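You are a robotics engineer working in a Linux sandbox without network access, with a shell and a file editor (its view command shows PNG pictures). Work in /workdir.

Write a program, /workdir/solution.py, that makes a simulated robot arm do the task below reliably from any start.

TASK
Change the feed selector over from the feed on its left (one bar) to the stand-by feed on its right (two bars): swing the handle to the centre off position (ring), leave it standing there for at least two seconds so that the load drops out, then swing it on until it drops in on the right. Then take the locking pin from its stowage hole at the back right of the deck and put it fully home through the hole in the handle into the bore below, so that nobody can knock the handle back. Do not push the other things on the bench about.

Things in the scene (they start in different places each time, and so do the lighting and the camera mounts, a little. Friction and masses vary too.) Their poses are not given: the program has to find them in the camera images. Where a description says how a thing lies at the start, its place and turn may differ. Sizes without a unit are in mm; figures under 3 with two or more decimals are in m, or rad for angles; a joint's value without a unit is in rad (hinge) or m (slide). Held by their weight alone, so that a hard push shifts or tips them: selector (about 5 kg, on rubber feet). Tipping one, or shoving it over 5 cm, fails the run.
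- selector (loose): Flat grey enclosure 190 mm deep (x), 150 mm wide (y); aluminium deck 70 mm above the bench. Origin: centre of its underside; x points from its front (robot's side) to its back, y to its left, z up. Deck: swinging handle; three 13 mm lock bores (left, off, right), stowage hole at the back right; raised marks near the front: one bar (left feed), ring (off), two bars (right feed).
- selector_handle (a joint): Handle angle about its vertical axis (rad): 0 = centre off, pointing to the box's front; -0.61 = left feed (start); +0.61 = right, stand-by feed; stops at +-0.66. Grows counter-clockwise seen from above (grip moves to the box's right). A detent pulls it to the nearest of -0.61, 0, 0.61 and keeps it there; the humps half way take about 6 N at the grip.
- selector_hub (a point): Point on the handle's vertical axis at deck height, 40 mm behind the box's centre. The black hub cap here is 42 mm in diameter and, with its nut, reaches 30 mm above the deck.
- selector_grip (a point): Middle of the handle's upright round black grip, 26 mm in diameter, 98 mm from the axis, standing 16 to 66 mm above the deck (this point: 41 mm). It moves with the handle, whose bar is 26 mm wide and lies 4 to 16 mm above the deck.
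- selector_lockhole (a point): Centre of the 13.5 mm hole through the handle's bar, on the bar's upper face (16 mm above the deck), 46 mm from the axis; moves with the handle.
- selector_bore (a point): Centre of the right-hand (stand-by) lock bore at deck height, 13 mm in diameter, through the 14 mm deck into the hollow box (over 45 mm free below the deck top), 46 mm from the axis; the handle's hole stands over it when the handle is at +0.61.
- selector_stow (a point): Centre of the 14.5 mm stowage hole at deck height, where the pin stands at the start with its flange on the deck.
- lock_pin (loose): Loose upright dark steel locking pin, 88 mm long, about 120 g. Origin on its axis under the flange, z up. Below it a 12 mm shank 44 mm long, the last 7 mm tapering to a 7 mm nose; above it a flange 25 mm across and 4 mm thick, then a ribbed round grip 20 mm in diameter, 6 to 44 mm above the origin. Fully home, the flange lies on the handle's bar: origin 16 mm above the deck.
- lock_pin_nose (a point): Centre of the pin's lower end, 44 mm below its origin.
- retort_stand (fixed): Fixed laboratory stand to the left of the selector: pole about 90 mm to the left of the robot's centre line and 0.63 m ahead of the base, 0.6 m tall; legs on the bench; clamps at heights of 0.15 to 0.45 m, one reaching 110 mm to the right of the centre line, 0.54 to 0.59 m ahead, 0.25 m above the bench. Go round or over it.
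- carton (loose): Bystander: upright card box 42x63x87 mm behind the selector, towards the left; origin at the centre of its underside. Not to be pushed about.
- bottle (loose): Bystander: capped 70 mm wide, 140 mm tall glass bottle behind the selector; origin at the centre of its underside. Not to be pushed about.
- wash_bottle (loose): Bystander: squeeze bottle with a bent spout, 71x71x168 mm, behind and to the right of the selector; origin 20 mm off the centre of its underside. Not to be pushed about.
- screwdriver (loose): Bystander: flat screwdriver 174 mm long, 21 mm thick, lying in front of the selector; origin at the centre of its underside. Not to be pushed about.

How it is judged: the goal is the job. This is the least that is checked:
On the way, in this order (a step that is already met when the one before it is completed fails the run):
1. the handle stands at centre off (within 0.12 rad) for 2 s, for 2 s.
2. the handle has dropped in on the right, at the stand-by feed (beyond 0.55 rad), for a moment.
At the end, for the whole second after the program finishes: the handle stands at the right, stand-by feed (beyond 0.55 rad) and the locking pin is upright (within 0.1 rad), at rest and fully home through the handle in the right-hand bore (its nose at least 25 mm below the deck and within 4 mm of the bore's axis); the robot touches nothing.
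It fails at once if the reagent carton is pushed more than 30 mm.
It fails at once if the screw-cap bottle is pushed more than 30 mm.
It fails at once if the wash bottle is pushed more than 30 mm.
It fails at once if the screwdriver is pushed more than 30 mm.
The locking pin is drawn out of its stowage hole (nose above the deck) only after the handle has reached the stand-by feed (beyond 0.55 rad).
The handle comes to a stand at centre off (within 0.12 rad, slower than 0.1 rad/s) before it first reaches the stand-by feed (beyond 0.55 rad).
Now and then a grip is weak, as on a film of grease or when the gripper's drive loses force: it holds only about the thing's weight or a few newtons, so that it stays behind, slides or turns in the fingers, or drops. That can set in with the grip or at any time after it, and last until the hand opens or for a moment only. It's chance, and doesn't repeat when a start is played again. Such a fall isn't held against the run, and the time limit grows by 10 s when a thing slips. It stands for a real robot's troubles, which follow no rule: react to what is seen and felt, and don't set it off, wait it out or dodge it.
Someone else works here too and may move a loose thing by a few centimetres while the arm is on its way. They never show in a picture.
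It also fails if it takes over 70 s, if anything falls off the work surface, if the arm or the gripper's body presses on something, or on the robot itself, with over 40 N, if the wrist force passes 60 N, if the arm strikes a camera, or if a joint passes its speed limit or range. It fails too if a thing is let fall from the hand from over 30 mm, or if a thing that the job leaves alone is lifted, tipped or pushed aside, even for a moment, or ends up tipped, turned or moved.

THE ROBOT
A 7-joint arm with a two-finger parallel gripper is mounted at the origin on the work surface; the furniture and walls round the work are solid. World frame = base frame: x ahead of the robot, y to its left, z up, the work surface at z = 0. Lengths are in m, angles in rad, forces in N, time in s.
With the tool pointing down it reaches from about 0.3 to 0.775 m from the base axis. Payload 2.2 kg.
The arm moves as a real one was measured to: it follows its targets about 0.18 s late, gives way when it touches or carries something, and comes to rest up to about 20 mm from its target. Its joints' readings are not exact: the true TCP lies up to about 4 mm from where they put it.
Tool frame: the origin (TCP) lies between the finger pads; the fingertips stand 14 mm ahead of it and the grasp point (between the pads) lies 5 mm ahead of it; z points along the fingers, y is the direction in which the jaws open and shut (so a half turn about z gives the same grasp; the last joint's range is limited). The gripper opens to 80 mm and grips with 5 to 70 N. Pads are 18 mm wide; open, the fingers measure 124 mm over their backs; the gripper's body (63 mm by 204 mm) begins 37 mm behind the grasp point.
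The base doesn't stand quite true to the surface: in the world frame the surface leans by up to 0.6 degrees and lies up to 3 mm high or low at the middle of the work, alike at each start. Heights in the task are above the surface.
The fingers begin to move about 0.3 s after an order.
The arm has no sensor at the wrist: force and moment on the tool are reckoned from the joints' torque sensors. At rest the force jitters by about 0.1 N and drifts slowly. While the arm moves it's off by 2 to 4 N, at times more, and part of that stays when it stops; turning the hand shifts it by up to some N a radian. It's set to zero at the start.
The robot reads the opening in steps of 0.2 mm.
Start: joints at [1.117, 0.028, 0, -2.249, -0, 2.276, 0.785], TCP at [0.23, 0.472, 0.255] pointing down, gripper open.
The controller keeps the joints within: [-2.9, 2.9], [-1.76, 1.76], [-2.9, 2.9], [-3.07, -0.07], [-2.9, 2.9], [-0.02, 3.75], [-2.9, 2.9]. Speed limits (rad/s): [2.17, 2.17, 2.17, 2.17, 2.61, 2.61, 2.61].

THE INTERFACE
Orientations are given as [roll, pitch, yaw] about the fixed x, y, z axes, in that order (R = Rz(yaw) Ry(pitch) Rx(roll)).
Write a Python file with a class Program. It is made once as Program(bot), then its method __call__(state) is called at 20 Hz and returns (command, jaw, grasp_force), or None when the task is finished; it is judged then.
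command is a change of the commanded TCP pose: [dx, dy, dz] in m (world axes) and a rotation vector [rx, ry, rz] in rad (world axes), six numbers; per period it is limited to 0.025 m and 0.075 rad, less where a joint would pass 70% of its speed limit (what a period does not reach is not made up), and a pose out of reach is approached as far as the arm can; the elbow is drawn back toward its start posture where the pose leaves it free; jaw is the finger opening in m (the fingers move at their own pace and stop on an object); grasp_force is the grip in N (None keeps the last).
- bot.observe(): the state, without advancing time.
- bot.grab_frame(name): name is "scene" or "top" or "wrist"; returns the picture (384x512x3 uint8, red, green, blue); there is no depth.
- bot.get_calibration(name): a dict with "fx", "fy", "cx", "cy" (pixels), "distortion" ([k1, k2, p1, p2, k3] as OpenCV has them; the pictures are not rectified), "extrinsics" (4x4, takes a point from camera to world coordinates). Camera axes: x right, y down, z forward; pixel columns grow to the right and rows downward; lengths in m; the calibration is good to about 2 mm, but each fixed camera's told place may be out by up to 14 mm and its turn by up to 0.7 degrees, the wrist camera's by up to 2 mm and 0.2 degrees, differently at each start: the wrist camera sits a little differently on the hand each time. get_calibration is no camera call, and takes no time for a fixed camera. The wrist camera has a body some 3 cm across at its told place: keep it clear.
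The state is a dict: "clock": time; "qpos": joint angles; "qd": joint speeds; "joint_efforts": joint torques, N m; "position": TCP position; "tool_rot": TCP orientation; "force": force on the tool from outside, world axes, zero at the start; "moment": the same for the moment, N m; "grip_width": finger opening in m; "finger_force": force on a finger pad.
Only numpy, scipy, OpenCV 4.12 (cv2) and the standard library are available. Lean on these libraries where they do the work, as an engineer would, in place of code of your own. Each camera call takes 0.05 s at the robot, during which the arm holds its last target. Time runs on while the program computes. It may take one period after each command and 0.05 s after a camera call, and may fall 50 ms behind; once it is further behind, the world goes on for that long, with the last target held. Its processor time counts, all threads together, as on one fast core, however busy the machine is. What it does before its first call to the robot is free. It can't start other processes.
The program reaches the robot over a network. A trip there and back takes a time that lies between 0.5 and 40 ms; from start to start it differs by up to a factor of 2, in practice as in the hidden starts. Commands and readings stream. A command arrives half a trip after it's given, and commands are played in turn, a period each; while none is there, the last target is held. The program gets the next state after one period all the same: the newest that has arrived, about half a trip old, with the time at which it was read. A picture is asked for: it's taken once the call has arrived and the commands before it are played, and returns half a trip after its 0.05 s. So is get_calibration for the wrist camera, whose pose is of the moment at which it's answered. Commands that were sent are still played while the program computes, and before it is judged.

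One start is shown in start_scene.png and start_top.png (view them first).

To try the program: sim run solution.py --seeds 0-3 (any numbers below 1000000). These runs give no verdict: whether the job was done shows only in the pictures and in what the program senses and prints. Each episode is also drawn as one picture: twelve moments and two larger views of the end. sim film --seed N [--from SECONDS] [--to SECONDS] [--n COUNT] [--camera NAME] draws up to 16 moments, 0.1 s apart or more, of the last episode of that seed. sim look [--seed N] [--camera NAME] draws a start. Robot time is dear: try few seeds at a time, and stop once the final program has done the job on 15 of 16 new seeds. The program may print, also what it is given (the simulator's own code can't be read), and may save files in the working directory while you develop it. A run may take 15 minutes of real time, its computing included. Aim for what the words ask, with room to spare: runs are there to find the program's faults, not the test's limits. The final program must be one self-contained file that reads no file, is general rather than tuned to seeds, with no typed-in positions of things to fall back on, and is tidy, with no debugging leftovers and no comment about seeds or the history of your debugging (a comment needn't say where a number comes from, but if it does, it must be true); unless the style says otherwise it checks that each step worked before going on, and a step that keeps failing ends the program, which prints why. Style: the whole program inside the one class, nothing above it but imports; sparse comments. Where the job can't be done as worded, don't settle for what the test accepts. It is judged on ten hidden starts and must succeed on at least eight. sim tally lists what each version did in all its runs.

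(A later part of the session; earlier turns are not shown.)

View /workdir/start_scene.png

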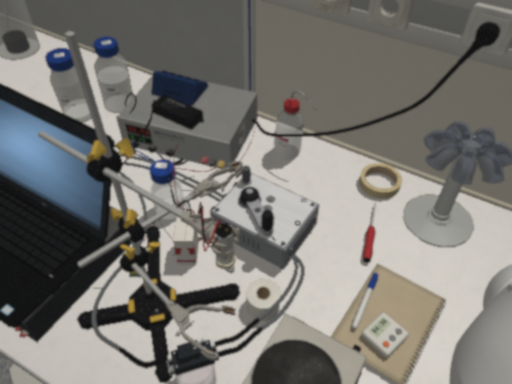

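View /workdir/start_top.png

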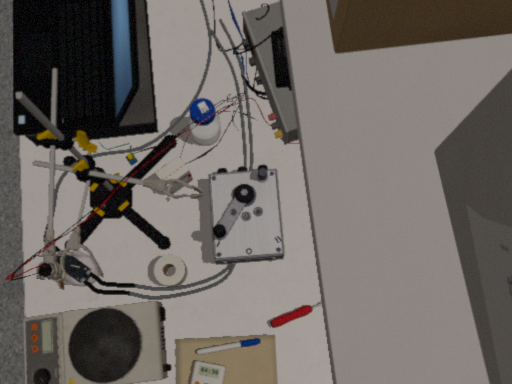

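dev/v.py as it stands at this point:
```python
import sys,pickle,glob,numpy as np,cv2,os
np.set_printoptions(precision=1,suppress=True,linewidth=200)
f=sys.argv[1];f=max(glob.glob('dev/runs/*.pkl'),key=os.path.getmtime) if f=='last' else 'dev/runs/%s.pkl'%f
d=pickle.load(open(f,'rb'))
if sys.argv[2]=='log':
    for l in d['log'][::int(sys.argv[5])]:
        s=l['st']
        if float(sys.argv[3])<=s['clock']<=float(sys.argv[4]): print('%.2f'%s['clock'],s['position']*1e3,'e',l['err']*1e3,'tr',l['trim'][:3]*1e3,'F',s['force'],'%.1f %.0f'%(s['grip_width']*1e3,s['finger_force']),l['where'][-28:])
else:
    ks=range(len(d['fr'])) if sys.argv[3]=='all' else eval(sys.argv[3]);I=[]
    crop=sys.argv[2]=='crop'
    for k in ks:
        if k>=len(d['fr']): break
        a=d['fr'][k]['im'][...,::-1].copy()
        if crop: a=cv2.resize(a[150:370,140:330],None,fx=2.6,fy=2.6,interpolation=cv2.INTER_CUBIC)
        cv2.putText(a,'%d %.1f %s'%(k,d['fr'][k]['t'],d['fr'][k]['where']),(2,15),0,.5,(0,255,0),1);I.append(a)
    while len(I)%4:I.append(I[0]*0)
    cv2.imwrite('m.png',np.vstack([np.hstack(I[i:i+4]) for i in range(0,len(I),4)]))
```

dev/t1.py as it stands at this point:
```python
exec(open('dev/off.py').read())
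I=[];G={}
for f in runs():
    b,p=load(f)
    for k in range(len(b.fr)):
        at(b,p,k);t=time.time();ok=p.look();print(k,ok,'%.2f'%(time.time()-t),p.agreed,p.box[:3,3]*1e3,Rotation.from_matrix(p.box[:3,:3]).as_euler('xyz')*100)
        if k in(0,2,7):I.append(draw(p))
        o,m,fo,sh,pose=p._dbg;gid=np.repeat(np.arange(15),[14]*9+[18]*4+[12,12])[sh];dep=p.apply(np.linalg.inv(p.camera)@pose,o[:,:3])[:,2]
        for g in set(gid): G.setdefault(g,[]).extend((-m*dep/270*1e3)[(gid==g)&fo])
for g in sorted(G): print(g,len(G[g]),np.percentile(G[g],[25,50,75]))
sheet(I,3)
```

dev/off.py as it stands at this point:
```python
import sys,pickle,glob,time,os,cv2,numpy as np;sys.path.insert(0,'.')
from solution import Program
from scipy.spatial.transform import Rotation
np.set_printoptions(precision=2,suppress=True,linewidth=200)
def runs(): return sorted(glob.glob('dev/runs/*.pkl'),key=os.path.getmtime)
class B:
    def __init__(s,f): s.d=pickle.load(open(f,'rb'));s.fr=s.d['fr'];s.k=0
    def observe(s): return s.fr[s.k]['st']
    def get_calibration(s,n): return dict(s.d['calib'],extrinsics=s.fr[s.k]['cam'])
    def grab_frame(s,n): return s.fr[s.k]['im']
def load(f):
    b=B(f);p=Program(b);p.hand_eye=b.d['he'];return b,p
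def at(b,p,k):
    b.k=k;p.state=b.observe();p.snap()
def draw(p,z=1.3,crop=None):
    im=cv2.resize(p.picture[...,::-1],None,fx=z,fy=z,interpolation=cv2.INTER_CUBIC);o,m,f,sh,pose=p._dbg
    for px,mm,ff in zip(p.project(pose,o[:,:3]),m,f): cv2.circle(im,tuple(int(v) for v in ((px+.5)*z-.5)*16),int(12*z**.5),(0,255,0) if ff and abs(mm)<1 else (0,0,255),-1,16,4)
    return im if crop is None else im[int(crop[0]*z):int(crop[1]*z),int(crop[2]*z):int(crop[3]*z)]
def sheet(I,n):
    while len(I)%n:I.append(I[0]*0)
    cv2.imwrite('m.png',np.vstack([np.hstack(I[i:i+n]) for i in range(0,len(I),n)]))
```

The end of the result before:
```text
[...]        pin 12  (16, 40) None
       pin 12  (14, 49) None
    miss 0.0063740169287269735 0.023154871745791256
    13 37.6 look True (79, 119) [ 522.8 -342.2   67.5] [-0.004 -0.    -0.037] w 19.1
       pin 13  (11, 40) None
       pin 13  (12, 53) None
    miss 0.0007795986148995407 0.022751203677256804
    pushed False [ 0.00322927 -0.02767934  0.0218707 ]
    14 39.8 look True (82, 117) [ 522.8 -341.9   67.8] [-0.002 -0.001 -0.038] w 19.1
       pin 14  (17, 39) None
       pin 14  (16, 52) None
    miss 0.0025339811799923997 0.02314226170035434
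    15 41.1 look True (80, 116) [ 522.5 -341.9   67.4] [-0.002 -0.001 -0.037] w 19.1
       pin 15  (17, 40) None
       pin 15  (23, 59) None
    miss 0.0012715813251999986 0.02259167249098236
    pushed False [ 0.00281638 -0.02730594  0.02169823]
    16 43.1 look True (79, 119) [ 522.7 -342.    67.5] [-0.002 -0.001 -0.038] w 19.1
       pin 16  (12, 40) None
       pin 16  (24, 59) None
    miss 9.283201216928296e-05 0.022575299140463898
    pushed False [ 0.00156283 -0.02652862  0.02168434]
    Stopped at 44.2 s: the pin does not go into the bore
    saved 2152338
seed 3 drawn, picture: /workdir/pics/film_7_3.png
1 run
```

```bash
cd /workdir; python3 dev/v.py last img 'range(6,18)'; cp m.png m2.png; python3 dev/v.py last crop 'range(9,17)'; python3 dev/v.py last log 28 45 3
```

View /workdir/m.png

View /workdir/m2.png

```text
28.11 [ 562.9 -382.9  180.7] e [ 2.5  0.3 -2.7 -3.2 -2.4 -0.1] tr [ 0.2 -2.1  6.1] F [-1.2 -6.8 -2.1] 39.7 0 /take_pin/travel/move/follow
28.26 [ 566.7 -380.   176.9] e [ 6.4 -2.3 -9.1 -3.8 -1.8 -0.1] tr [ 0.6 -2.2  5.6] F [-1.5 -6.5 -1.4] 38.1 0 /take_pin/travel/move/follow
28.41 [ 575.2 -378.   164.6] e [ 7.  -3.9 -8.8 -5.4 -2.4 -0.1] tr [ 0.9 -2.4  5.2] F [-0.7 -4.2 -0.9] 37.9 0 /take_pin/travel/move/follow
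28.56 [ 584.7 -377.6  149. ] e [ 5.8 -4.  -4.2 -6.6 -3.6 -0.5] tr [ 1.3 -2.6  4.8] F [-0.3 -3.6 -1.5] 37.9 0 /take_pin/travel/move/follow
28.71 [ 592.3 -378.2  137.4] e [ 3.3 -3.2  0.7 -6.1 -4.2 -0.8] tr [ 1.9 -3.2  4.7] F [-0.6 -2.6 -1.2] 37.9 0 lock/take_pin/settle
28.86 [ 596.6 -379.9  133.2] e [ 0.4 -1.5  3.1 -3.6 -3.2 -1. ] tr [ 2.2 -3.6  5.3] F [-0.5 -2.2 -2. ] 37.9 0 lock/take_pin/settle
29.01 [ 598.3 -382.   134.9] e [-1.   0.7  1.   0.3  0.4 -0.1] tr [ 2.1 -3.6  5.7] F [-0.3 -2.4 -2.2] 37.9 0 lock/take_pin/settle
29.16 [ 598.7 -383.   135.9] e [-1.3  1.6 -0.1  1.9  1.9  0.5] tr [ 1.8 -3.3  5.7] F [-0.5 -1.8 -2.6] 37.9 0 lock/take_pin/move/follow
29.43 [ 600.6 -382.8  137.7] e [-3.2  1.5 -2.   4.   5.1 -1.2] tr [ 1.2 -3.   5.4] F [-0.9 -2.4 -2.2] 37.9 0 lock/take_pin/move/follow
29.57 [ 600.5 -382.7  136.9] e [-3.   1.4 -3.5  3.7  4.1 -1.3] tr [ 0.5 -2.7  4.7] F [-0.1 -2.3 -1.4] 37.9 0 lock/take_pin/move/follow
29.73 [ 598.9 -382.5  131.7] e [-1.1  1.4 -3.7  0.5 -2.5 -0.5] tr [ 0.2 -2.4  4. ] F [ 0.7 -2.7  0.2] 37.9 0 lock/take_pin/move/follow
29.88 [ 598.  -381.9  122.8] e [ 0.1  0.9 -2.7 -1.2 -5.4 -0.1] tr [ 0.1 -2.2  3.5] F [-0.2 -2.4  1.5] 37.9 0 lock/take_pin/move/follow
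30.02 [ 598.1 -380.9  112.5] e [ 0.4  0.1 -1.2 -0.3 -3.3 -0.5] tr [ 0.2 -2.2  3.3] F [ 0.6 -2.5  1.8] 37.9 0 lock/take_pin/move/follow
30.18 [ 597.7 -379.8  102.9] e [ 1.1 -0.8  0.2 -0.4 -3.3 -0.9] tr [ 0.3 -2.2  3.2] F [-0.1 -3.7  1.7] 37.9 0 lock/take_pin/move/follow
30.32 [ 597.  -379.2   95.8] e [ 2.1 -1.3  1.  -0.7 -4.  -1. ] tr [ 0.6 -2.5  3.4] F [ 0.5 -4.1  0.1] 37.9 0 lock/take_pin/settle
30.48 [ 596.7 -379.1   92.1] e [ 2.5 -1.4  1.8 -0.8 -3.6 -0.5] tr [ 1.1 -2.7  3.7] F [ 0.5 -4.2 -0.4] 37.9 0 lock/take_pin/settle
30.62 [ 597.5 -379.5   92.3] e [ 1.8 -0.9  1.  -0.1 -1.9  0.6] tr [ 1.6 -3.   4. ] F [-0.3 -3.6 -1.1] 37.9 0 lock/take_pin/settle
30.77 [ 598.4 -380.    93.3] e [ 0.9 -0.4 -0.2  0.9  0.2  1.2] tr [ 1.8 -3.1  4. ] F [-0.5 -3.4 -1.1] 37.9 0 lock/take_pin/wait
31.04 [ 598.1 -379.8   92.3] e [ 0.9 -0.4  0.8  0.2 -1.   1.2] tr [ 2.  -3.2  4.2] F [-0.3 -3.3 -0.7] 37.9 0 lock/take_pin/wait
31.19 [ 598.1 -379.8   92.2] e [ 0.6 -0.2  0.9  0.2 -1.2  1.2] tr [ 2.2 -3.2  4.3] F [-0.2 -3.4 -0.7] 37.9 0 lock/take_pin/wait
31.34 [ 598.1 -379.8   92.2] e [ 0.5 -0.1  0.9  0.2 -1.1  1.2] tr [ 2.2 -3.2  4.3] F [-0.2 -3.3 -0.7] 30.4 0 lock/take_pin/wait
31.49 [ 598.1 -379.9   92.3] e [ 0.5 -0.   0.8  0.4 -0.9  1.2] tr [ 2.2 -3.2  4.3] F [-0.3 -3.1 -0.6] 19.1 40 lock/take_pin/wait
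31.64 [ 598.1 -379.9   92.3] e [ 0.5 -0.   0.8  0.4 -0.9  1.2] tr [ 2.2 -3.2  4.3] F [-0.3 -3.2 -0.7] 19.1 40 lock/take_pin/wait
31.79 [ 598.2 -379.9   92.3] e [ 0.4 -0.   0.8  0.4 -0.9  1.2] tr [ 2.3 -3.2  4.5] F [-0.3 -3.1 -0.7] 19.1 40 lock/draw_pin/move/follow
31.94 [ 599.  -380.4   93.9] e [-0.4  0.5  1.3  1.8  1.6  1.1] tr [ 2.3 -3.2  4.8] F [ 0.2 -2.9 -4.1] 19.1 40 lock/draw_pin/move/follow
32.09 [ 599.3 -380.9   98.5] e [-0.7  1.   3.7  1.9  1.   2.2] tr [ 2.1 -3.1  5.2] F [-1.1 -1.3 -5. ] 19.1 40 lock/draw_pin/move/follow
32.24 [ 599.4 -381.3  105.9] e [-0.8  1.4  5.7  1.  -1.5  3.8] tr [ 2.  -2.9  5.9] F [-1.6 -1.7 -5.7] 19.1 40 lock/draw_pin/move/follow
32.39 [ 599.5 -381.7  116.4] e [-0.9  1.8  2.9  0.8 -2.6  5.8] tr [ 1.9 -2.6  6.5] F [-3.2 -2.4 -5.2] 19.1 40 lock/draw_pin/wait
32.76 [ 599.  -381.   126.2] e [-0.4  1.1 -3.9  2.2  0.5  6.3] tr [ 1.7 -2.3  6.3] F [-2.1 -4.4 -4.4] 19.1 40 lock/draw_pin/move/follow
32.91 [ 599.  -380.9  126.1] e [-0.4  1.  -2.4  2.1  0.3  6.2] tr [ 1.7 -2.1  5.7] F [-1.7 -4.5 -4.1] 19.1 40 lock/draw_pin/move/follow
33.06 [ 599.  -381.   126.4] e [-0.4  1.   2.3  2.3  0.6  6.2] tr [ 1.6 -1.9  5.7] F [-1.7 -4.1 -4.4] 19.1 40 lock/draw_pin/move/follow
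33.21 [ 599.5 -381.3  131. ] e [-0.9  1.4  6.4  3.3  2.1  6.8] tr [ 1.5 -1.7  6.5] F [-1.9 -3.4 -5.4] 19.1 40 lock/draw_pin/move/follow
33.36 [ 600.3 -381.9  143.6] e [-1.7  2.   3.7  5.   4.4  8.4] tr [ 1.3 -1.5  7.1] F [-1.6 -4.1 -4.4] 19.1 40 lock/draw_pin/move/follow
33.51 [ 600.5 -382.1  157.7] e [-1.9  2.2 -1.9  5.9  4.2  8.8] tr [ 1.  -1.2  7.1] F [-2.  -4.1 -5.1] 19.1 40 lock/draw_pin/wait
33.66 [ 600.2 -382.   165.4] e [-1.6  2.1 -5.5  6.4  3.1  7.3] tr [ 0.7 -0.7  6.1] F [-1.4 -3.7 -4.7] 19.1 40 lock/carry_pin/follow
34.02 [ 596.8 -379.4  161.1] e [ 1.8 -0.5 -0.3  1.7 -5.9  2.9] tr [ 1.  -0.8  6. ] F [-0.8 -3.5 -3.5] 19.1 40 lock/carry_pin/follow
34.17 [ 597.1 -379.6  161.8] e [ -0.5  -0.6  -1.5  10.2   3.6 -14.3] tr [ 1.1 -0.9  5.8] F [-1.1 -2.9 -4.2] 19.1 40 lock/carry_pin/follow
34.32 [ 596.  -380.9  163.3] e [ -4.2   0.2  -4.9  18.3  17.5 -28. ] tr [ 0.9 -0.9  5.6] F [ 0.6 -2.4 -3.8] 19.1 40 lock/carry_pin/follow
34.47 [ 586.4 -381.4  159.4] e [ -2.    0.3  -3.9  15.6  12.3 -34.5] tr [ 0.8 -0.9  5.4] F [ 0.7 -2.4 -3.2] 19.1 40 lock/carry_pin/follow
34.62 [ 572.6 -379.6  151.8] e [  2.6  -1.2   0.3   5.9   0.4 -39.4] tr [ 0.9 -0.9  5.3] F [ 1.5 -3.8 -4.3] 19.1 40 lock/carry_pin/follow
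34.77 [ 564.5 -380.8  149.3] e [  0.9   1.4   1.7   5.   -5.5 -44.2] tr [ 1.  -0.9  5.4] F [ 0.4 -2.7 -3.4] 19.1 40 lock/carry_pin/follow
34.92 [ 562.2 -381.8  151.3] e [ -6.7   5.1  -0.5  13.9   5.6 -42.4] tr [ 0.8 -0.7  5.4] F [ 0.6 -4.1 -4.2] 19.1 40 lock/carry_pin/follow
35.07 [ 555.  -378.4  151.7] e [ -9.    5.3  -0.9  15.2   6.4 -38.4] tr [ 0.4 -0.5  5.4] F [-0.7 -4.2 -4. ] 19.1 40 lock/carry_pin/follow
35.22 [ 545.8 -373.9  151.9] e [ -8.2   4.8  -1.2  13.4   5.  -31.3] tr [ 0.1 -0.3  5.3] F [-0.2 -4.3 -2.6] 19.1 40 lock/carry_pin/follow
35.37 [ 536.2 -368.8  151.9] e [ -5.2   3.4  -1.1   6.7  -1.3 -20.4] tr [-0.2 -0.1  5.3] F [-1.  -4.4 -0.9] 19.1 40 lock/carry_pin/follow
35.52 [ 529.3 -364.5  151.9] e [-2.5  1.7 -1.1  0.5 -5.  -7.1] tr [-0.4  0.   5.2] F [-1.8 -4.5 -1.5] 19.1 40 lock/insert_pin/settle
35.67 [ 526.  -362.4  151.8] e [-0.6  0.5 -1.  -2.6 -4.4  5.6] tr [-0.7  0.2  5. ] F [-0.3 -5.1 -1.3] 19.1 40 lock/insert_pin/settle
35.82 [ 524.7 -361.6  151.9] e [ 0.5 -0.1 -1.1 -3.8 -4.4  9.3] tr [-0.6  0.2  4.8] F [ 0.2 -4.9 -1.3] 19.1 40 lock/insert_pin/settle
35.97 [ 524.6 -361.6  151.9] e [ 0.5 -0.1 -1.1 -3.9 -4.4  8.4] tr [-0.5  0.2  4.5] F [ 0.1 -5.  -1.6] 19.1 40 lock/insert_pin/settle
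36.12 [ 525.2 -360.9  151.9] e [-0.1 -0.8 -1.1 -4.1 -3.9  6.7] tr [-0.5  0.1  4.3] F [-0.5 -5.1 -1.6] 19.1 40 lock/insert_pin/settle
36.27 [ 525.9 -360.1  151.8] e [-0.9 -1.6 -1.  -2.3 -4.6  0.5] tr [-0.6 -0.2  4.1] F [-1.8 -4.9 -0.7] 19.1 40 nsert_pin/travel/move/follow
36.69 [ 525.5 -361.1  151.7] e [-0.5 -0.7 -1.  -2.7 -3.4 -1.1] tr [-0.7 -0.4  3.9] F [-1.3 -3.6 -0.5] 19.1 40 nsert_pin/travel/move/follow
36.84 [ 524.9 -361.9  151.4] e [-0.3 -1.8 -1.2 -3.8 -3.1 -0.4] tr [-0.8 -0.6  3.7] F [-1.2 -3.1  1.5] 19.1 40 lock/insert_pin/settle
36.99 [ 523.6 -364.1  151.2] e [ 0.6 -1.3 -1.5 -4.  -1.8  1.9] tr [-0.8 -1.   3.4] F [-0.7 -2.4  2.8] 19.1 40 lock/insert_pin/settle
37.14 [ 523.1 -365.6  151.2] e [ 1.1 -0.3 -1.5 -3.2 -0.6  1.5] tr [-0.5 -1.1  3.1] F [-0.4 -1.6  3.6] 19.1 40 lock/insert_pin/settle
37.29 [ 523.4 -365.6  151.1] e [ 0.8 -0.4 -1.4 -1.2 -1.1 -3.1] tr [-0.4 -1.2  2.8] F [-1.3 -1.5  5.3] 19.1 40 lock/insert_pin/settle
37.44 [ 523.9 -365.4  151.2] e [ 0.3 -0.5 -1.6  0.8 -1.6 -7.5] tr [-0.3 -1.3  2.4] F [-1.5 -2.1  4.3] 19.1 40 lock/insert_pin/settle
37.59 [ 523.9 -365.7  151.2] e [ 0.2 -0.3 -1.6  0.2 -0.4 -7.7] tr [-0.2 -1.4  2.1] F [-1.3 -1.7  4.3] 19.1 40 lock/insert_pin/settle
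38.01 [ 523.9 -366.1  151.1] e [ 0.2  0.1 -1.5 -1.9  1.2 -7.3] tr [-0.2 -1.3  1.8] F [-1.8 -1.7  4.3] 19.1 40 rt_pin/push_home/move/follow
38.16 [ 524.  -366.   151.1] e [ 0.1 -0.  -2.2 -1.2  0.7 -7.6] tr [-0.1 -1.3  1.4] F [-2.  -2.3  4.9] 19.1 40 rt_pin/push_home/move/follow
38.31 [ 524.4 -365.7  151.2] e [-0.2 -0.3 -4.9  0.8  1.4 -1.2] tr [-0.2 -1.4  0.6] F [-2.2 -3.4  5.1] 19.1 40 rt_pin/push_home/move/follow
38.46 [ 524.9 -365.8  150.9] e [-0.5 -0.1 -8.6  0.9  4.7  3.9] tr [-0.2 -1.4 -0.9] F [-2.9 -3.6  7.8] 19.1 40 rt_pin/push_home/move/follow
38.61 [ 524.8 -366.7  150.5] e [ -0.3   0.8 -12.4   0.8   7.    4.7] tr [-0.3 -1.3 -3.3] F [-3.3 -2.7 11.9] 19.1 40 rt_pin/push_home/move/follow
38.76 [ 525.1 -367.2  150.2] e [ -0.5   1.4 -15.6   2.7   9.1   3.9] tr [-0.4 -1.1 -6.4] F [-4.1 -2.2 16.2] 19.1 40 nsert_pin/travel/move/follow
38.91 [ 526.  -367.5  151. ] e [-1.3  1.1 -6.3  4.2  7.8  1.5] tr [-0.5 -0.9 -7.8] F [-2.5 -2.7  4.5] 19.1 40 nsert_pin/travel/move/follow
39.06 [ 527.3 -366.9  151.7] e [-2.6  0.9 -1.1  8.9  8.9 -5.6] tr [-0.9 -0.8 -8.2] F [-1.7 -3.5 -0.4] 19.1 40 lock/insert_pin/settle
39.21 [ 527.5 -366.6  151.7] e [-2.9  0.8  0.3 10.5  8.9 -8.6] tr [-1.5 -0.6 -8.2] F [-1.7 -3.8  0.4] 19.1 40 lock/insert_pin/settle
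39.36 [ 527.3 -366.9  151.7] e [-2.7  1.1  0.6  9.4 10.  -7.2] tr [-2.1 -0.4 -8.1] F [-0.9 -2.9  0. ] 19.1 40 lock/insert_pin/settle
39.51 [ 527.1 -367.   151.7] e [-2.4  1.2  0.7  7.6 10.6 -4.2] tr [-2.6 -0.1 -8. ] F [-0.6 -2.9 -0.3] 19.1 40 lock/insert_pin/settle
39.66 [ 526.7 -366.7  151.7] e [-2.1  0.9  0.7  5.5  9.3 -2.3] tr [-3.1  0.1 -7.8] F [-0.8 -3.3  0.3] 19.1 40 lock/insert_pin/settle
40.08 [ 526.2 -366.3  151.7] e [-1.5  0.5  0.7  2.9  7.3 -0.3] tr [-3.4  0.2 -7.7] F [-0.9 -3.8  0.3] 19.1 40 nsert_pin/travel/move/follow
40.23 [ 526.2 -366.3  151.7] e [-1.5  0.5  0.2  3.1  7.2 -0.4] tr [-3.8  0.3 -7.6] F [-0.9 -3.8  0.4] 19.1 40 nsert_pin/travel/move/follow
40.38 [ 526.1 -366.2  151.4] e [-1.5  0.6 -1.1  4.3  6.  -0.5] tr [-4.1  0.5 -7.7] F [-0.8 -4.1  3.3] 19.1 40 lock/insert_pin/settle
40.53 [ 526.  -366.2  151.3] e [-1.4  0.6 -1.5  4.1  5.4  0. ] tr [-4.4  0.6 -8. ] F [-0.3 -4.5  4.6] 19.1 40 lock/insert_pin/settle
40.68 [ 525.5 -366.2  151. ] e [-0.9  0.5 -1.4  2.4  4.3  0.8] tr [-4.6  0.7 -8.3] F [-0.1 -4.6  7.2] 19.1 40 lock/insert_pin/settle
40.83 [ 525.4 -366.2  150.9] e [-0.8  0.6 -1.3  1.8  4.2  0.5] tr [-4.8  0.8 -8.6] F [-0.1 -4.5  8.5] 19.1 40 lock/insert_pin/settle
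40.98 [ 525.4 -366.1  150.9] e [-0.8  0.5 -1.2  2.2  3.3 -1.2] tr [-5.   0.9 -8.9] F [ 0.1 -4.8  9.4] 19.1 40 lock/insert_pin/settle
41.41 [ 525.3 -366.1  150.7] e [-0.7  0.5 -1.1  1.9  2.6 -2. ] tr [-5.1  1.  -9.1] F [ 0.5 -4.9 10.6] 19.1 40 rt_pin/push_home/move/follow
41.56 [ 525.2 -366.   150.7] e [-0.6  0.4 -1.4  1.7  2.6 -1.4] tr [-5.3  1.1 -9.4] F [ 0.6 -5.  11.1] 19.1 40 rt_pin/push_home/move/follow
41.71 [ 525.2 -366.1  150.6] e [-0.6  0.5 -3.3  1.3  3.2  2.1] tr [-5.4  1.2 -9.9] F [ 0.1 -4.9 11.9] 19.1 40 rt_pin/push_home/move/follow
41.86 [ 524.9 -366.3  150.3] e [-0.4  0.7 -6.6  0.7  3.4  5.8] tr [ -5.5   1.3 -11. ] F [ 0.4 -5.1 16.1] 19.1 40 rt_pin/push_home/move/follow
42.01 [ 524.6 -366.5  149.9] e [ -0.1   0.9 -10.6   0.4   3.2   8.2] tr [ -5.5   1.5 -13. ] F [ 0.4 -5.4 20.8] 19.1 40 nsert_pin/travel/move/follow
42.16 [ 524.7 -367.   149.9] e [-0.2  1.  -7.8  1.6  2.7  5.3] tr [ -5.6   1.7 -14.8] F [-0.3 -4.6 20.2] 19.1 40 nsert_pin/travel/move/follow
42.31 [ 525.7 -365.9  150.9] e [-1.2  0.  -1.3  3.5  2.8  0.6] tr [ -5.7   1.7 -15.3] F [-1.9 -5.1  8.5] 19.1 40 lock/insert_pin/settle
42.46 [ 525.8 -365.3  151. ] e [-1.4 -0.4  0.7  6.5 -0.5 -4.7] tr [ -6.    1.7 -15.2] F [-0.8 -5.3  8. ] 19.1 40 lock/insert_pin/settle
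42.61 [ 525.5 -365.4  151. ] e [-1.1 -0.2  1.1  5.5 -1.  -3.8] tr [ -6.3   1.6 -15. ] F [-0.1 -4.5  6.9] 19.1 40 lock/insert_pin/settle
42.76 [ 524.6 -365.8  150.9] e [-0.2  0.2  1.3  3.1 -2.3 -1.8] tr [ -6.4   1.6 -14.7] F [ 0.5 -3.4  6.9] 19.1 40 lock/insert_pin/settle
42.91 [ 524.6 -365.7  150.9] e [-0.2  0.   1.3  2.1 -2.1 -1.6] tr [ -6.4   1.6 -14.5] F [ 0.2 -3.9  6.7] 19.1 40 lock/insert_pin/settle
43.06 [ 524.6 -365.7  150.9] e [-0.2  0.   1.3  1.8 -1.9 -1.5] tr [ -6.4   1.6 -14.2] F [ 0.1 -3.9  6.6] 19.1 40 rt_pin/push_home/move/follow
43.46 [ 524.5 -365.7  150.9] e [-0.1  0.1  1.3  0.7 -1.1 -1. ] tr [ -6.5   1.6 -13.9] F [ 0.1 -3.8  6.8] 19.1 40 rt_pin/push_home/move/follow
43.61 [ 524.4 -365.7  150.8] e [-0.1  0.   0.1  0.2 -1.1 -0.9] tr [ -6.5   1.7 -13.8] F [ 0.1 -4.2  8.3] 19.1 40 rt_pin/push_home/move/follow
43.76 [ 523.9 -365.8  150.2] e [ 0.5  0.2 -2.3 -0.5 -2.  -0.2] tr [ -6.4   1.7 -14.1] F [ 0.7 -4.5 14.8] 19.1 40 rt_pin/push_home/move/follow
43.91 [ 523.8 -365.9  150. ] e [ 0.6  0.2 -6.3 -0.7 -2.2  0. ] tr [ -6.3   1.7 -15.1] F [ 0.7 -4.5 17.5] 19.1 40 nsert_pin/travel/move/follow
44.06 [ 523.9 -366.4  150. ] e [ 0.3  0.6 -5.5  0.4  0.   0.4] tr [ -6.2   1.8 -16.5] F [-0.6 -3.4 16.8] 19.1 40 nsert_pin/travel/move/follow
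```

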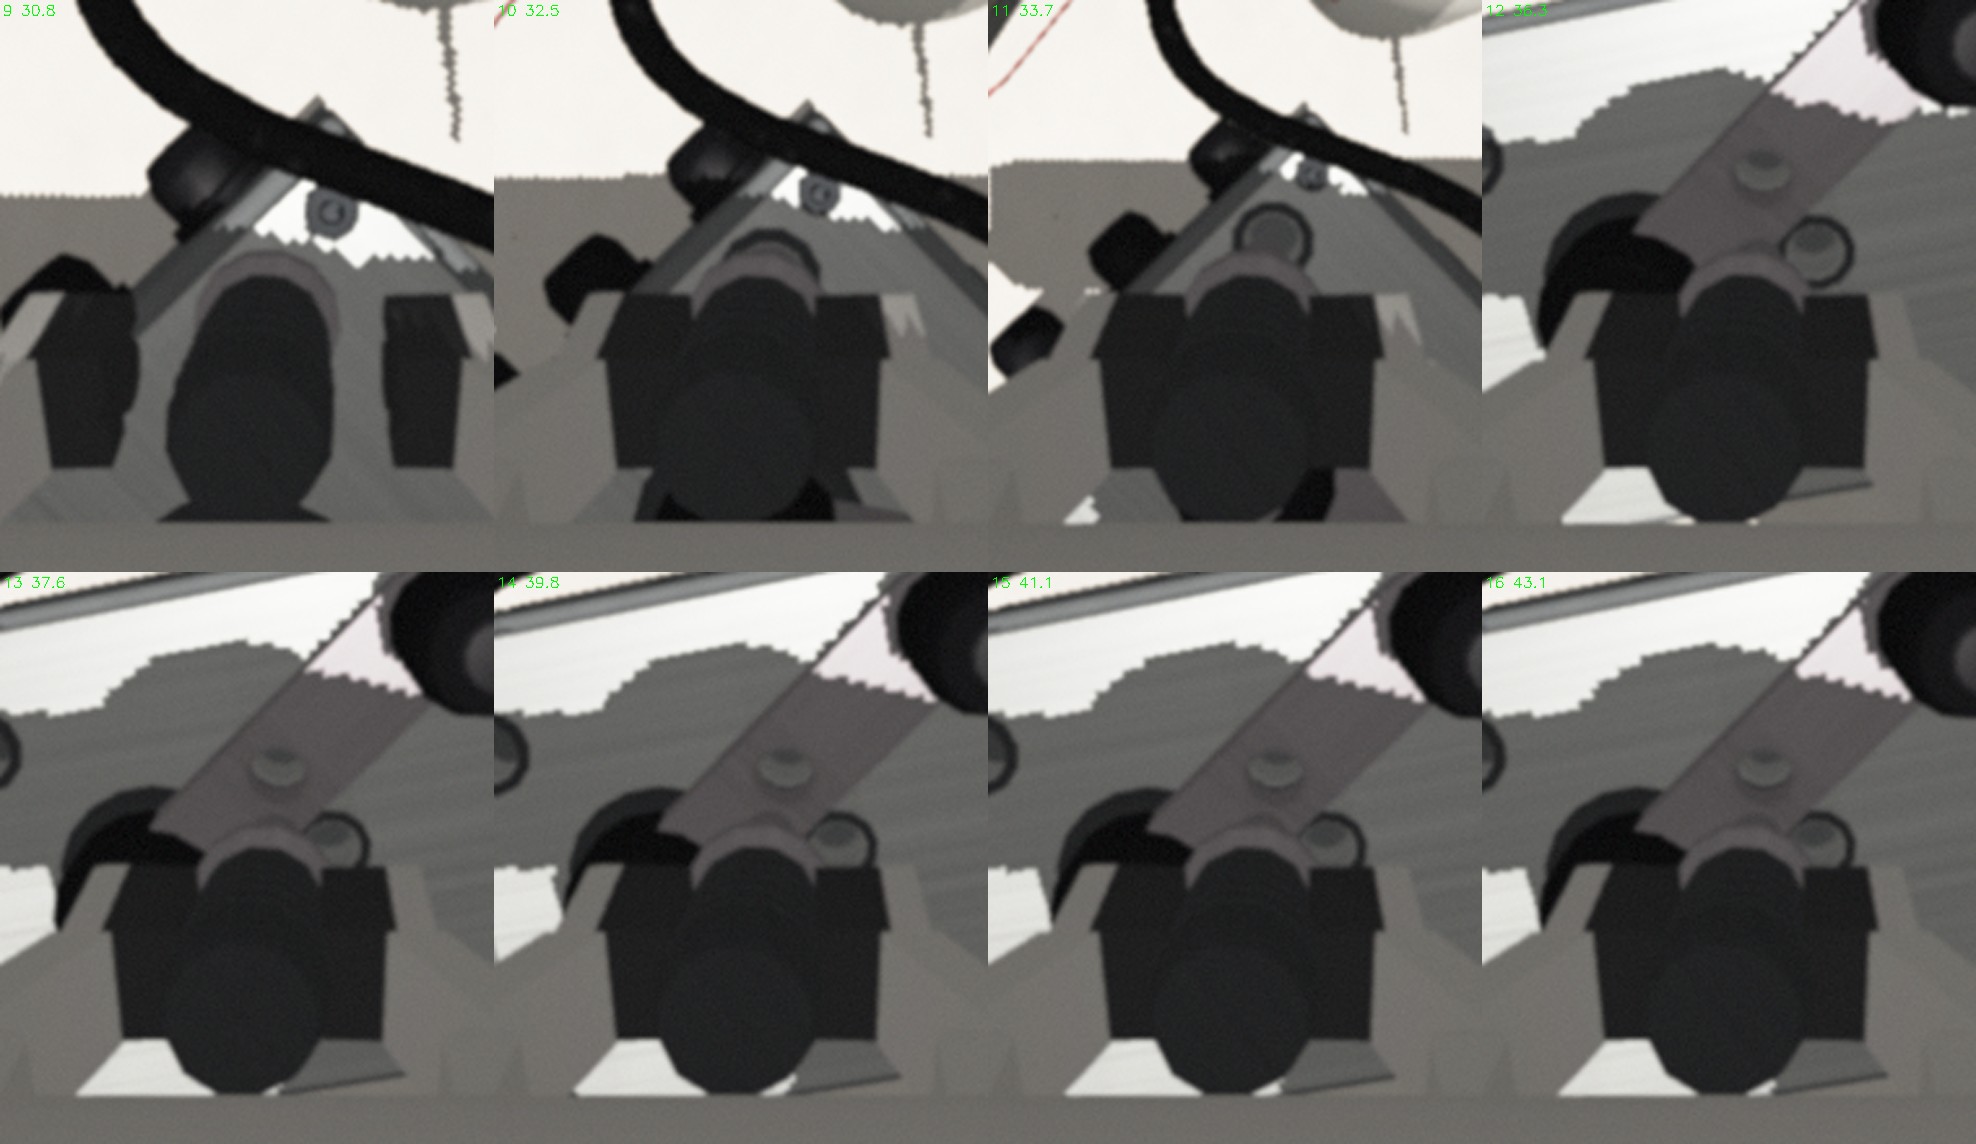

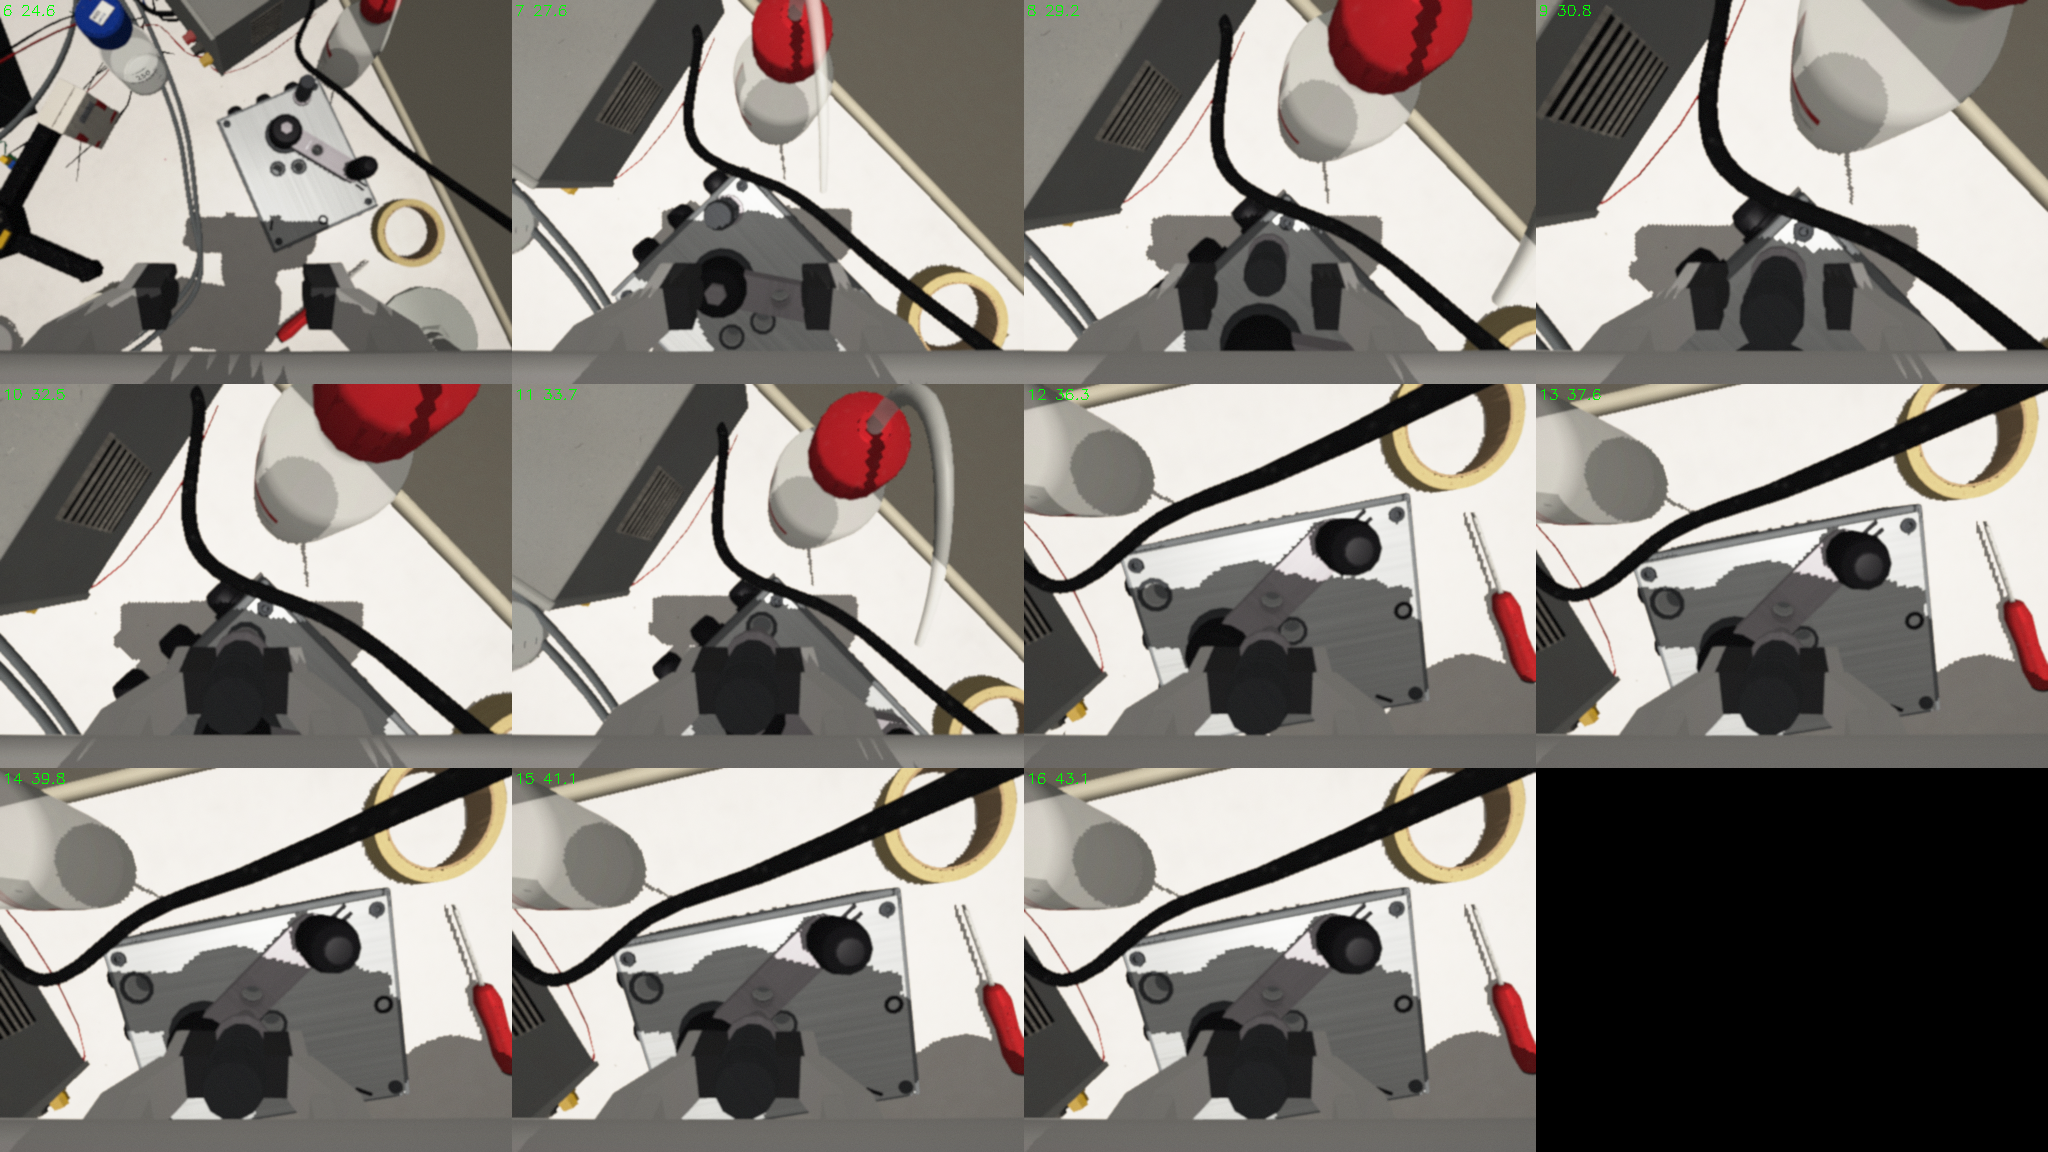

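```bash
cd /workdir; cat > dev/t4.py <<'E'
exec(open('dev/off.py').read())
np.set_printoptions(precision=3)
b,p=load(runs()[-1])
def tri(obs):
    A=np.zeros((3,3));Bv=np.zeros(3);L=[]
    for k,uv in obs:
        at(b,p,k);o=p.camera[:3,3];r=p.back_project(uv,0)-o;r/=np.linalg.norm(r);P=np.eye(3)-np.outer(r,r);A+=P;Bv+=P@o;L.append((P,o))
    x=np.linalg.solve(A,Bv);return x,np.array([np.linalg.norm(P@(x-o)) for P,o in L])
print('tip',tri([(7,(311,190)),(8,(474,300)),(11,(408,259))]))
print('captop',tri([(7,(284,8)),(11,(366,38)),(6,(383,0))]))
I=[cv2.resize(cv2.imread(f'dev/looks/scene_{s}.png')[65:165,240:345],None,fx=2.1,fy=2.1,interpolation=2) for s in range(36)]
sheet(I,9)
E
python3 dev/t4.py
cat > dev/id.py <<'E'
exec(open('dev/fr.py').read().split("f=max")[0])
from scipy.optimize import least_squares
np.set_printoptions(precision=4)
for f in sorted(glob.glob('dev/runs/*.pkl'),key=os.path.getmtime)[-2:]:
  L=pickle.load(open(f,'rb'))['log'];t=np.array([l['st']['clock'] for l in L]);q=np.array([l['st']['qpos'] for l in L]);qd=np.array([l['st']['qd'] for l in L])
  J=np.array([jac(a) for a in q]);w=[l['where'] for l in L];dt=np.diff(t,prepend=0)
  reg=np.convolve(dt>.06,np.ones(5),'same')==0
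  free=reg&np.array([not any(k in x for k in('swing','insert','draw','wait')) for x in w])&(t>1)
  for d in (1,2,3):
    e=np.array([np.r_[L[max(i-d,0)]['sent'][:3]-l['st']['position'],(R.from_rotvec(L[max(i-d,0)]['sent'][3:])*R.from_euler('xyz',l['st']['tool_rot']).inv()).as_rotvec()] for i,l in enumerate(L)])
    dq=np.array([np.linalg.pinv(j)@x for j,x in zip(J,e)]);qp=np.array([np.linalg.pinv(j)@j@x for j,x in zip(J,qd)]);qdd=np.gradient(qp,axis=0)/.05
    for j in range(7):
        m=free&(abs(qd[:,j])>.012)&(abs(qd[:,j])<.5)
        A=np.c_[qp[:,j],np.sign(qd[:,j]),qdd[:,j],1+0*t][m];x=np.linalg.lstsq(A,dq[m,j],rcond=None)[0];print(d,j+1,m.sum(),x,np.std(A@x-dq[m,j]).round(4))
  print()
E
python3 dev/id.py
```

View /workdir/m.png

```text
tip (array([ 0.572, -0.432,  0.173]), array([0., 0., 0.]))
captop (array([ 0.635, -0.491,  0.141]), array([0.005, 0.003, 0.004]))
1 1 174 [ 0.241   0.0003  0.0249 -0.001 ] 0.0091
1 2 245 [ 0.2329  0.0212  0.0317 -0.0016] 0.014
1 3 170 [0.18   0.0012 0.0228 0.0006] 0.007
1 4 272 [0.3063 0.0118 0.0301 0.0073] 0.0139
1 5 161 [0.1711 0.0169 0.0074 0.001 ] 0.01
1 6 205 [ 0.1678  0.0191  0.0191 -0.011 ] 0.0123
1 7 192 [ 0.1954  0.0253  0.0205 -0.0036] 0.0097
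2 1 174 [ 0.1988  0.0003  0.0154 -0.0011] 0.0089
2 2 245 [ 0.2006  0.0189  0.0236 -0.0018] 0.0109
2 3 170 [0.1368 0.0011 0.0167 0.0007] 0.006
2 4 272 [0.2633 0.0119 0.0213 0.008 ] 0.0119
2 5 161 [0.1255 0.0164 0.0035 0.0013] 0.0087
2 6 205 [ 0.1367  0.0179  0.0121 -0.0116] 0.0108
2 7 192 [ 0.1581  0.0246  0.0118 -0.0051] 0.0081
3 1 174 [ 0.1548  0.0003  0.0077 -0.0012] 0.0089
3 2 245 [ 0.1649  0.0169  0.0159 -0.002 ] 0.0091
3 3 170 [0.0916 0.001  0.0112 0.0008] 0.0055
3 4 272 [0.2185 0.0119 0.0131 0.0085] 0.0107
3 5 161 [ 0.0795  0.0158 -0.0002  0.0018] 0.0078
3 6 205 [ 0.099   0.0171  0.0058 -0.0121] 0.0103
3 7 192 [ 0.1161  0.024   0.0043 -0.006 ] 0.0073

1 1 248 [0.2433 0.0005 0.0209 0.0013] 0.0073
1 2 210 [ 0.2316  0.0213  0.0313 -0.0014] 0.0115
1 3 225 [ 0.1599  0.0016  0.0212 -0.003 ] 0.0074
1 4 240 [0.2905 0.0148 0.0317 0.0052] 0.0115
1 5 152 [0.1923 0.0158 0.004  0.0022] 0.0111
1 6 189 [ 0.1557  0.0189  0.018  -0.0129] 0.0121
1 7 192 [ 0.2215  0.024   0.0142 -0.0041] 0.0073
2 1 248 [0.1964 0.0005 0.0126 0.0012] 0.0069
2 2 210 [ 0.1991  0.0189  0.0226 -0.0011] 0.0081
2 3 225 [ 0.1165  0.0019  0.0146 -0.0025] 0.0068
2 4 240 [0.2471 0.0152 0.0222 0.0064] 0.0091
2 5 152 [0.1435 0.0154 0.0002 0.0021] 0.0095
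2 6 189 [ 0.1179  0.0188  0.0116 -0.014 ] 0.0106
2 7 192 [ 0.1756  0.0236  0.006  -0.0043] 0.0062
3 1 248 [0.1484 0.0006 0.0059 0.0011] 0.0067
3 2 210 [ 0.1612  0.017   0.0145 -0.0008] 0.0063
3 3 225 [ 0.0711  0.0022  0.0088 -0.0021] 0.0066
3 4 240 [0.2014 0.0154 0.0131 0.0074] 0.0076
3 5 152 [ 0.093   0.0152 -0.0033  0.002 ] 0.0082
3 6 189 [ 0.0767  0.0188  0.0059 -0.0149] 0.01
3 7 192 [ 0.127   0.0234 -0.0006 -0.0044] 0.0056
```

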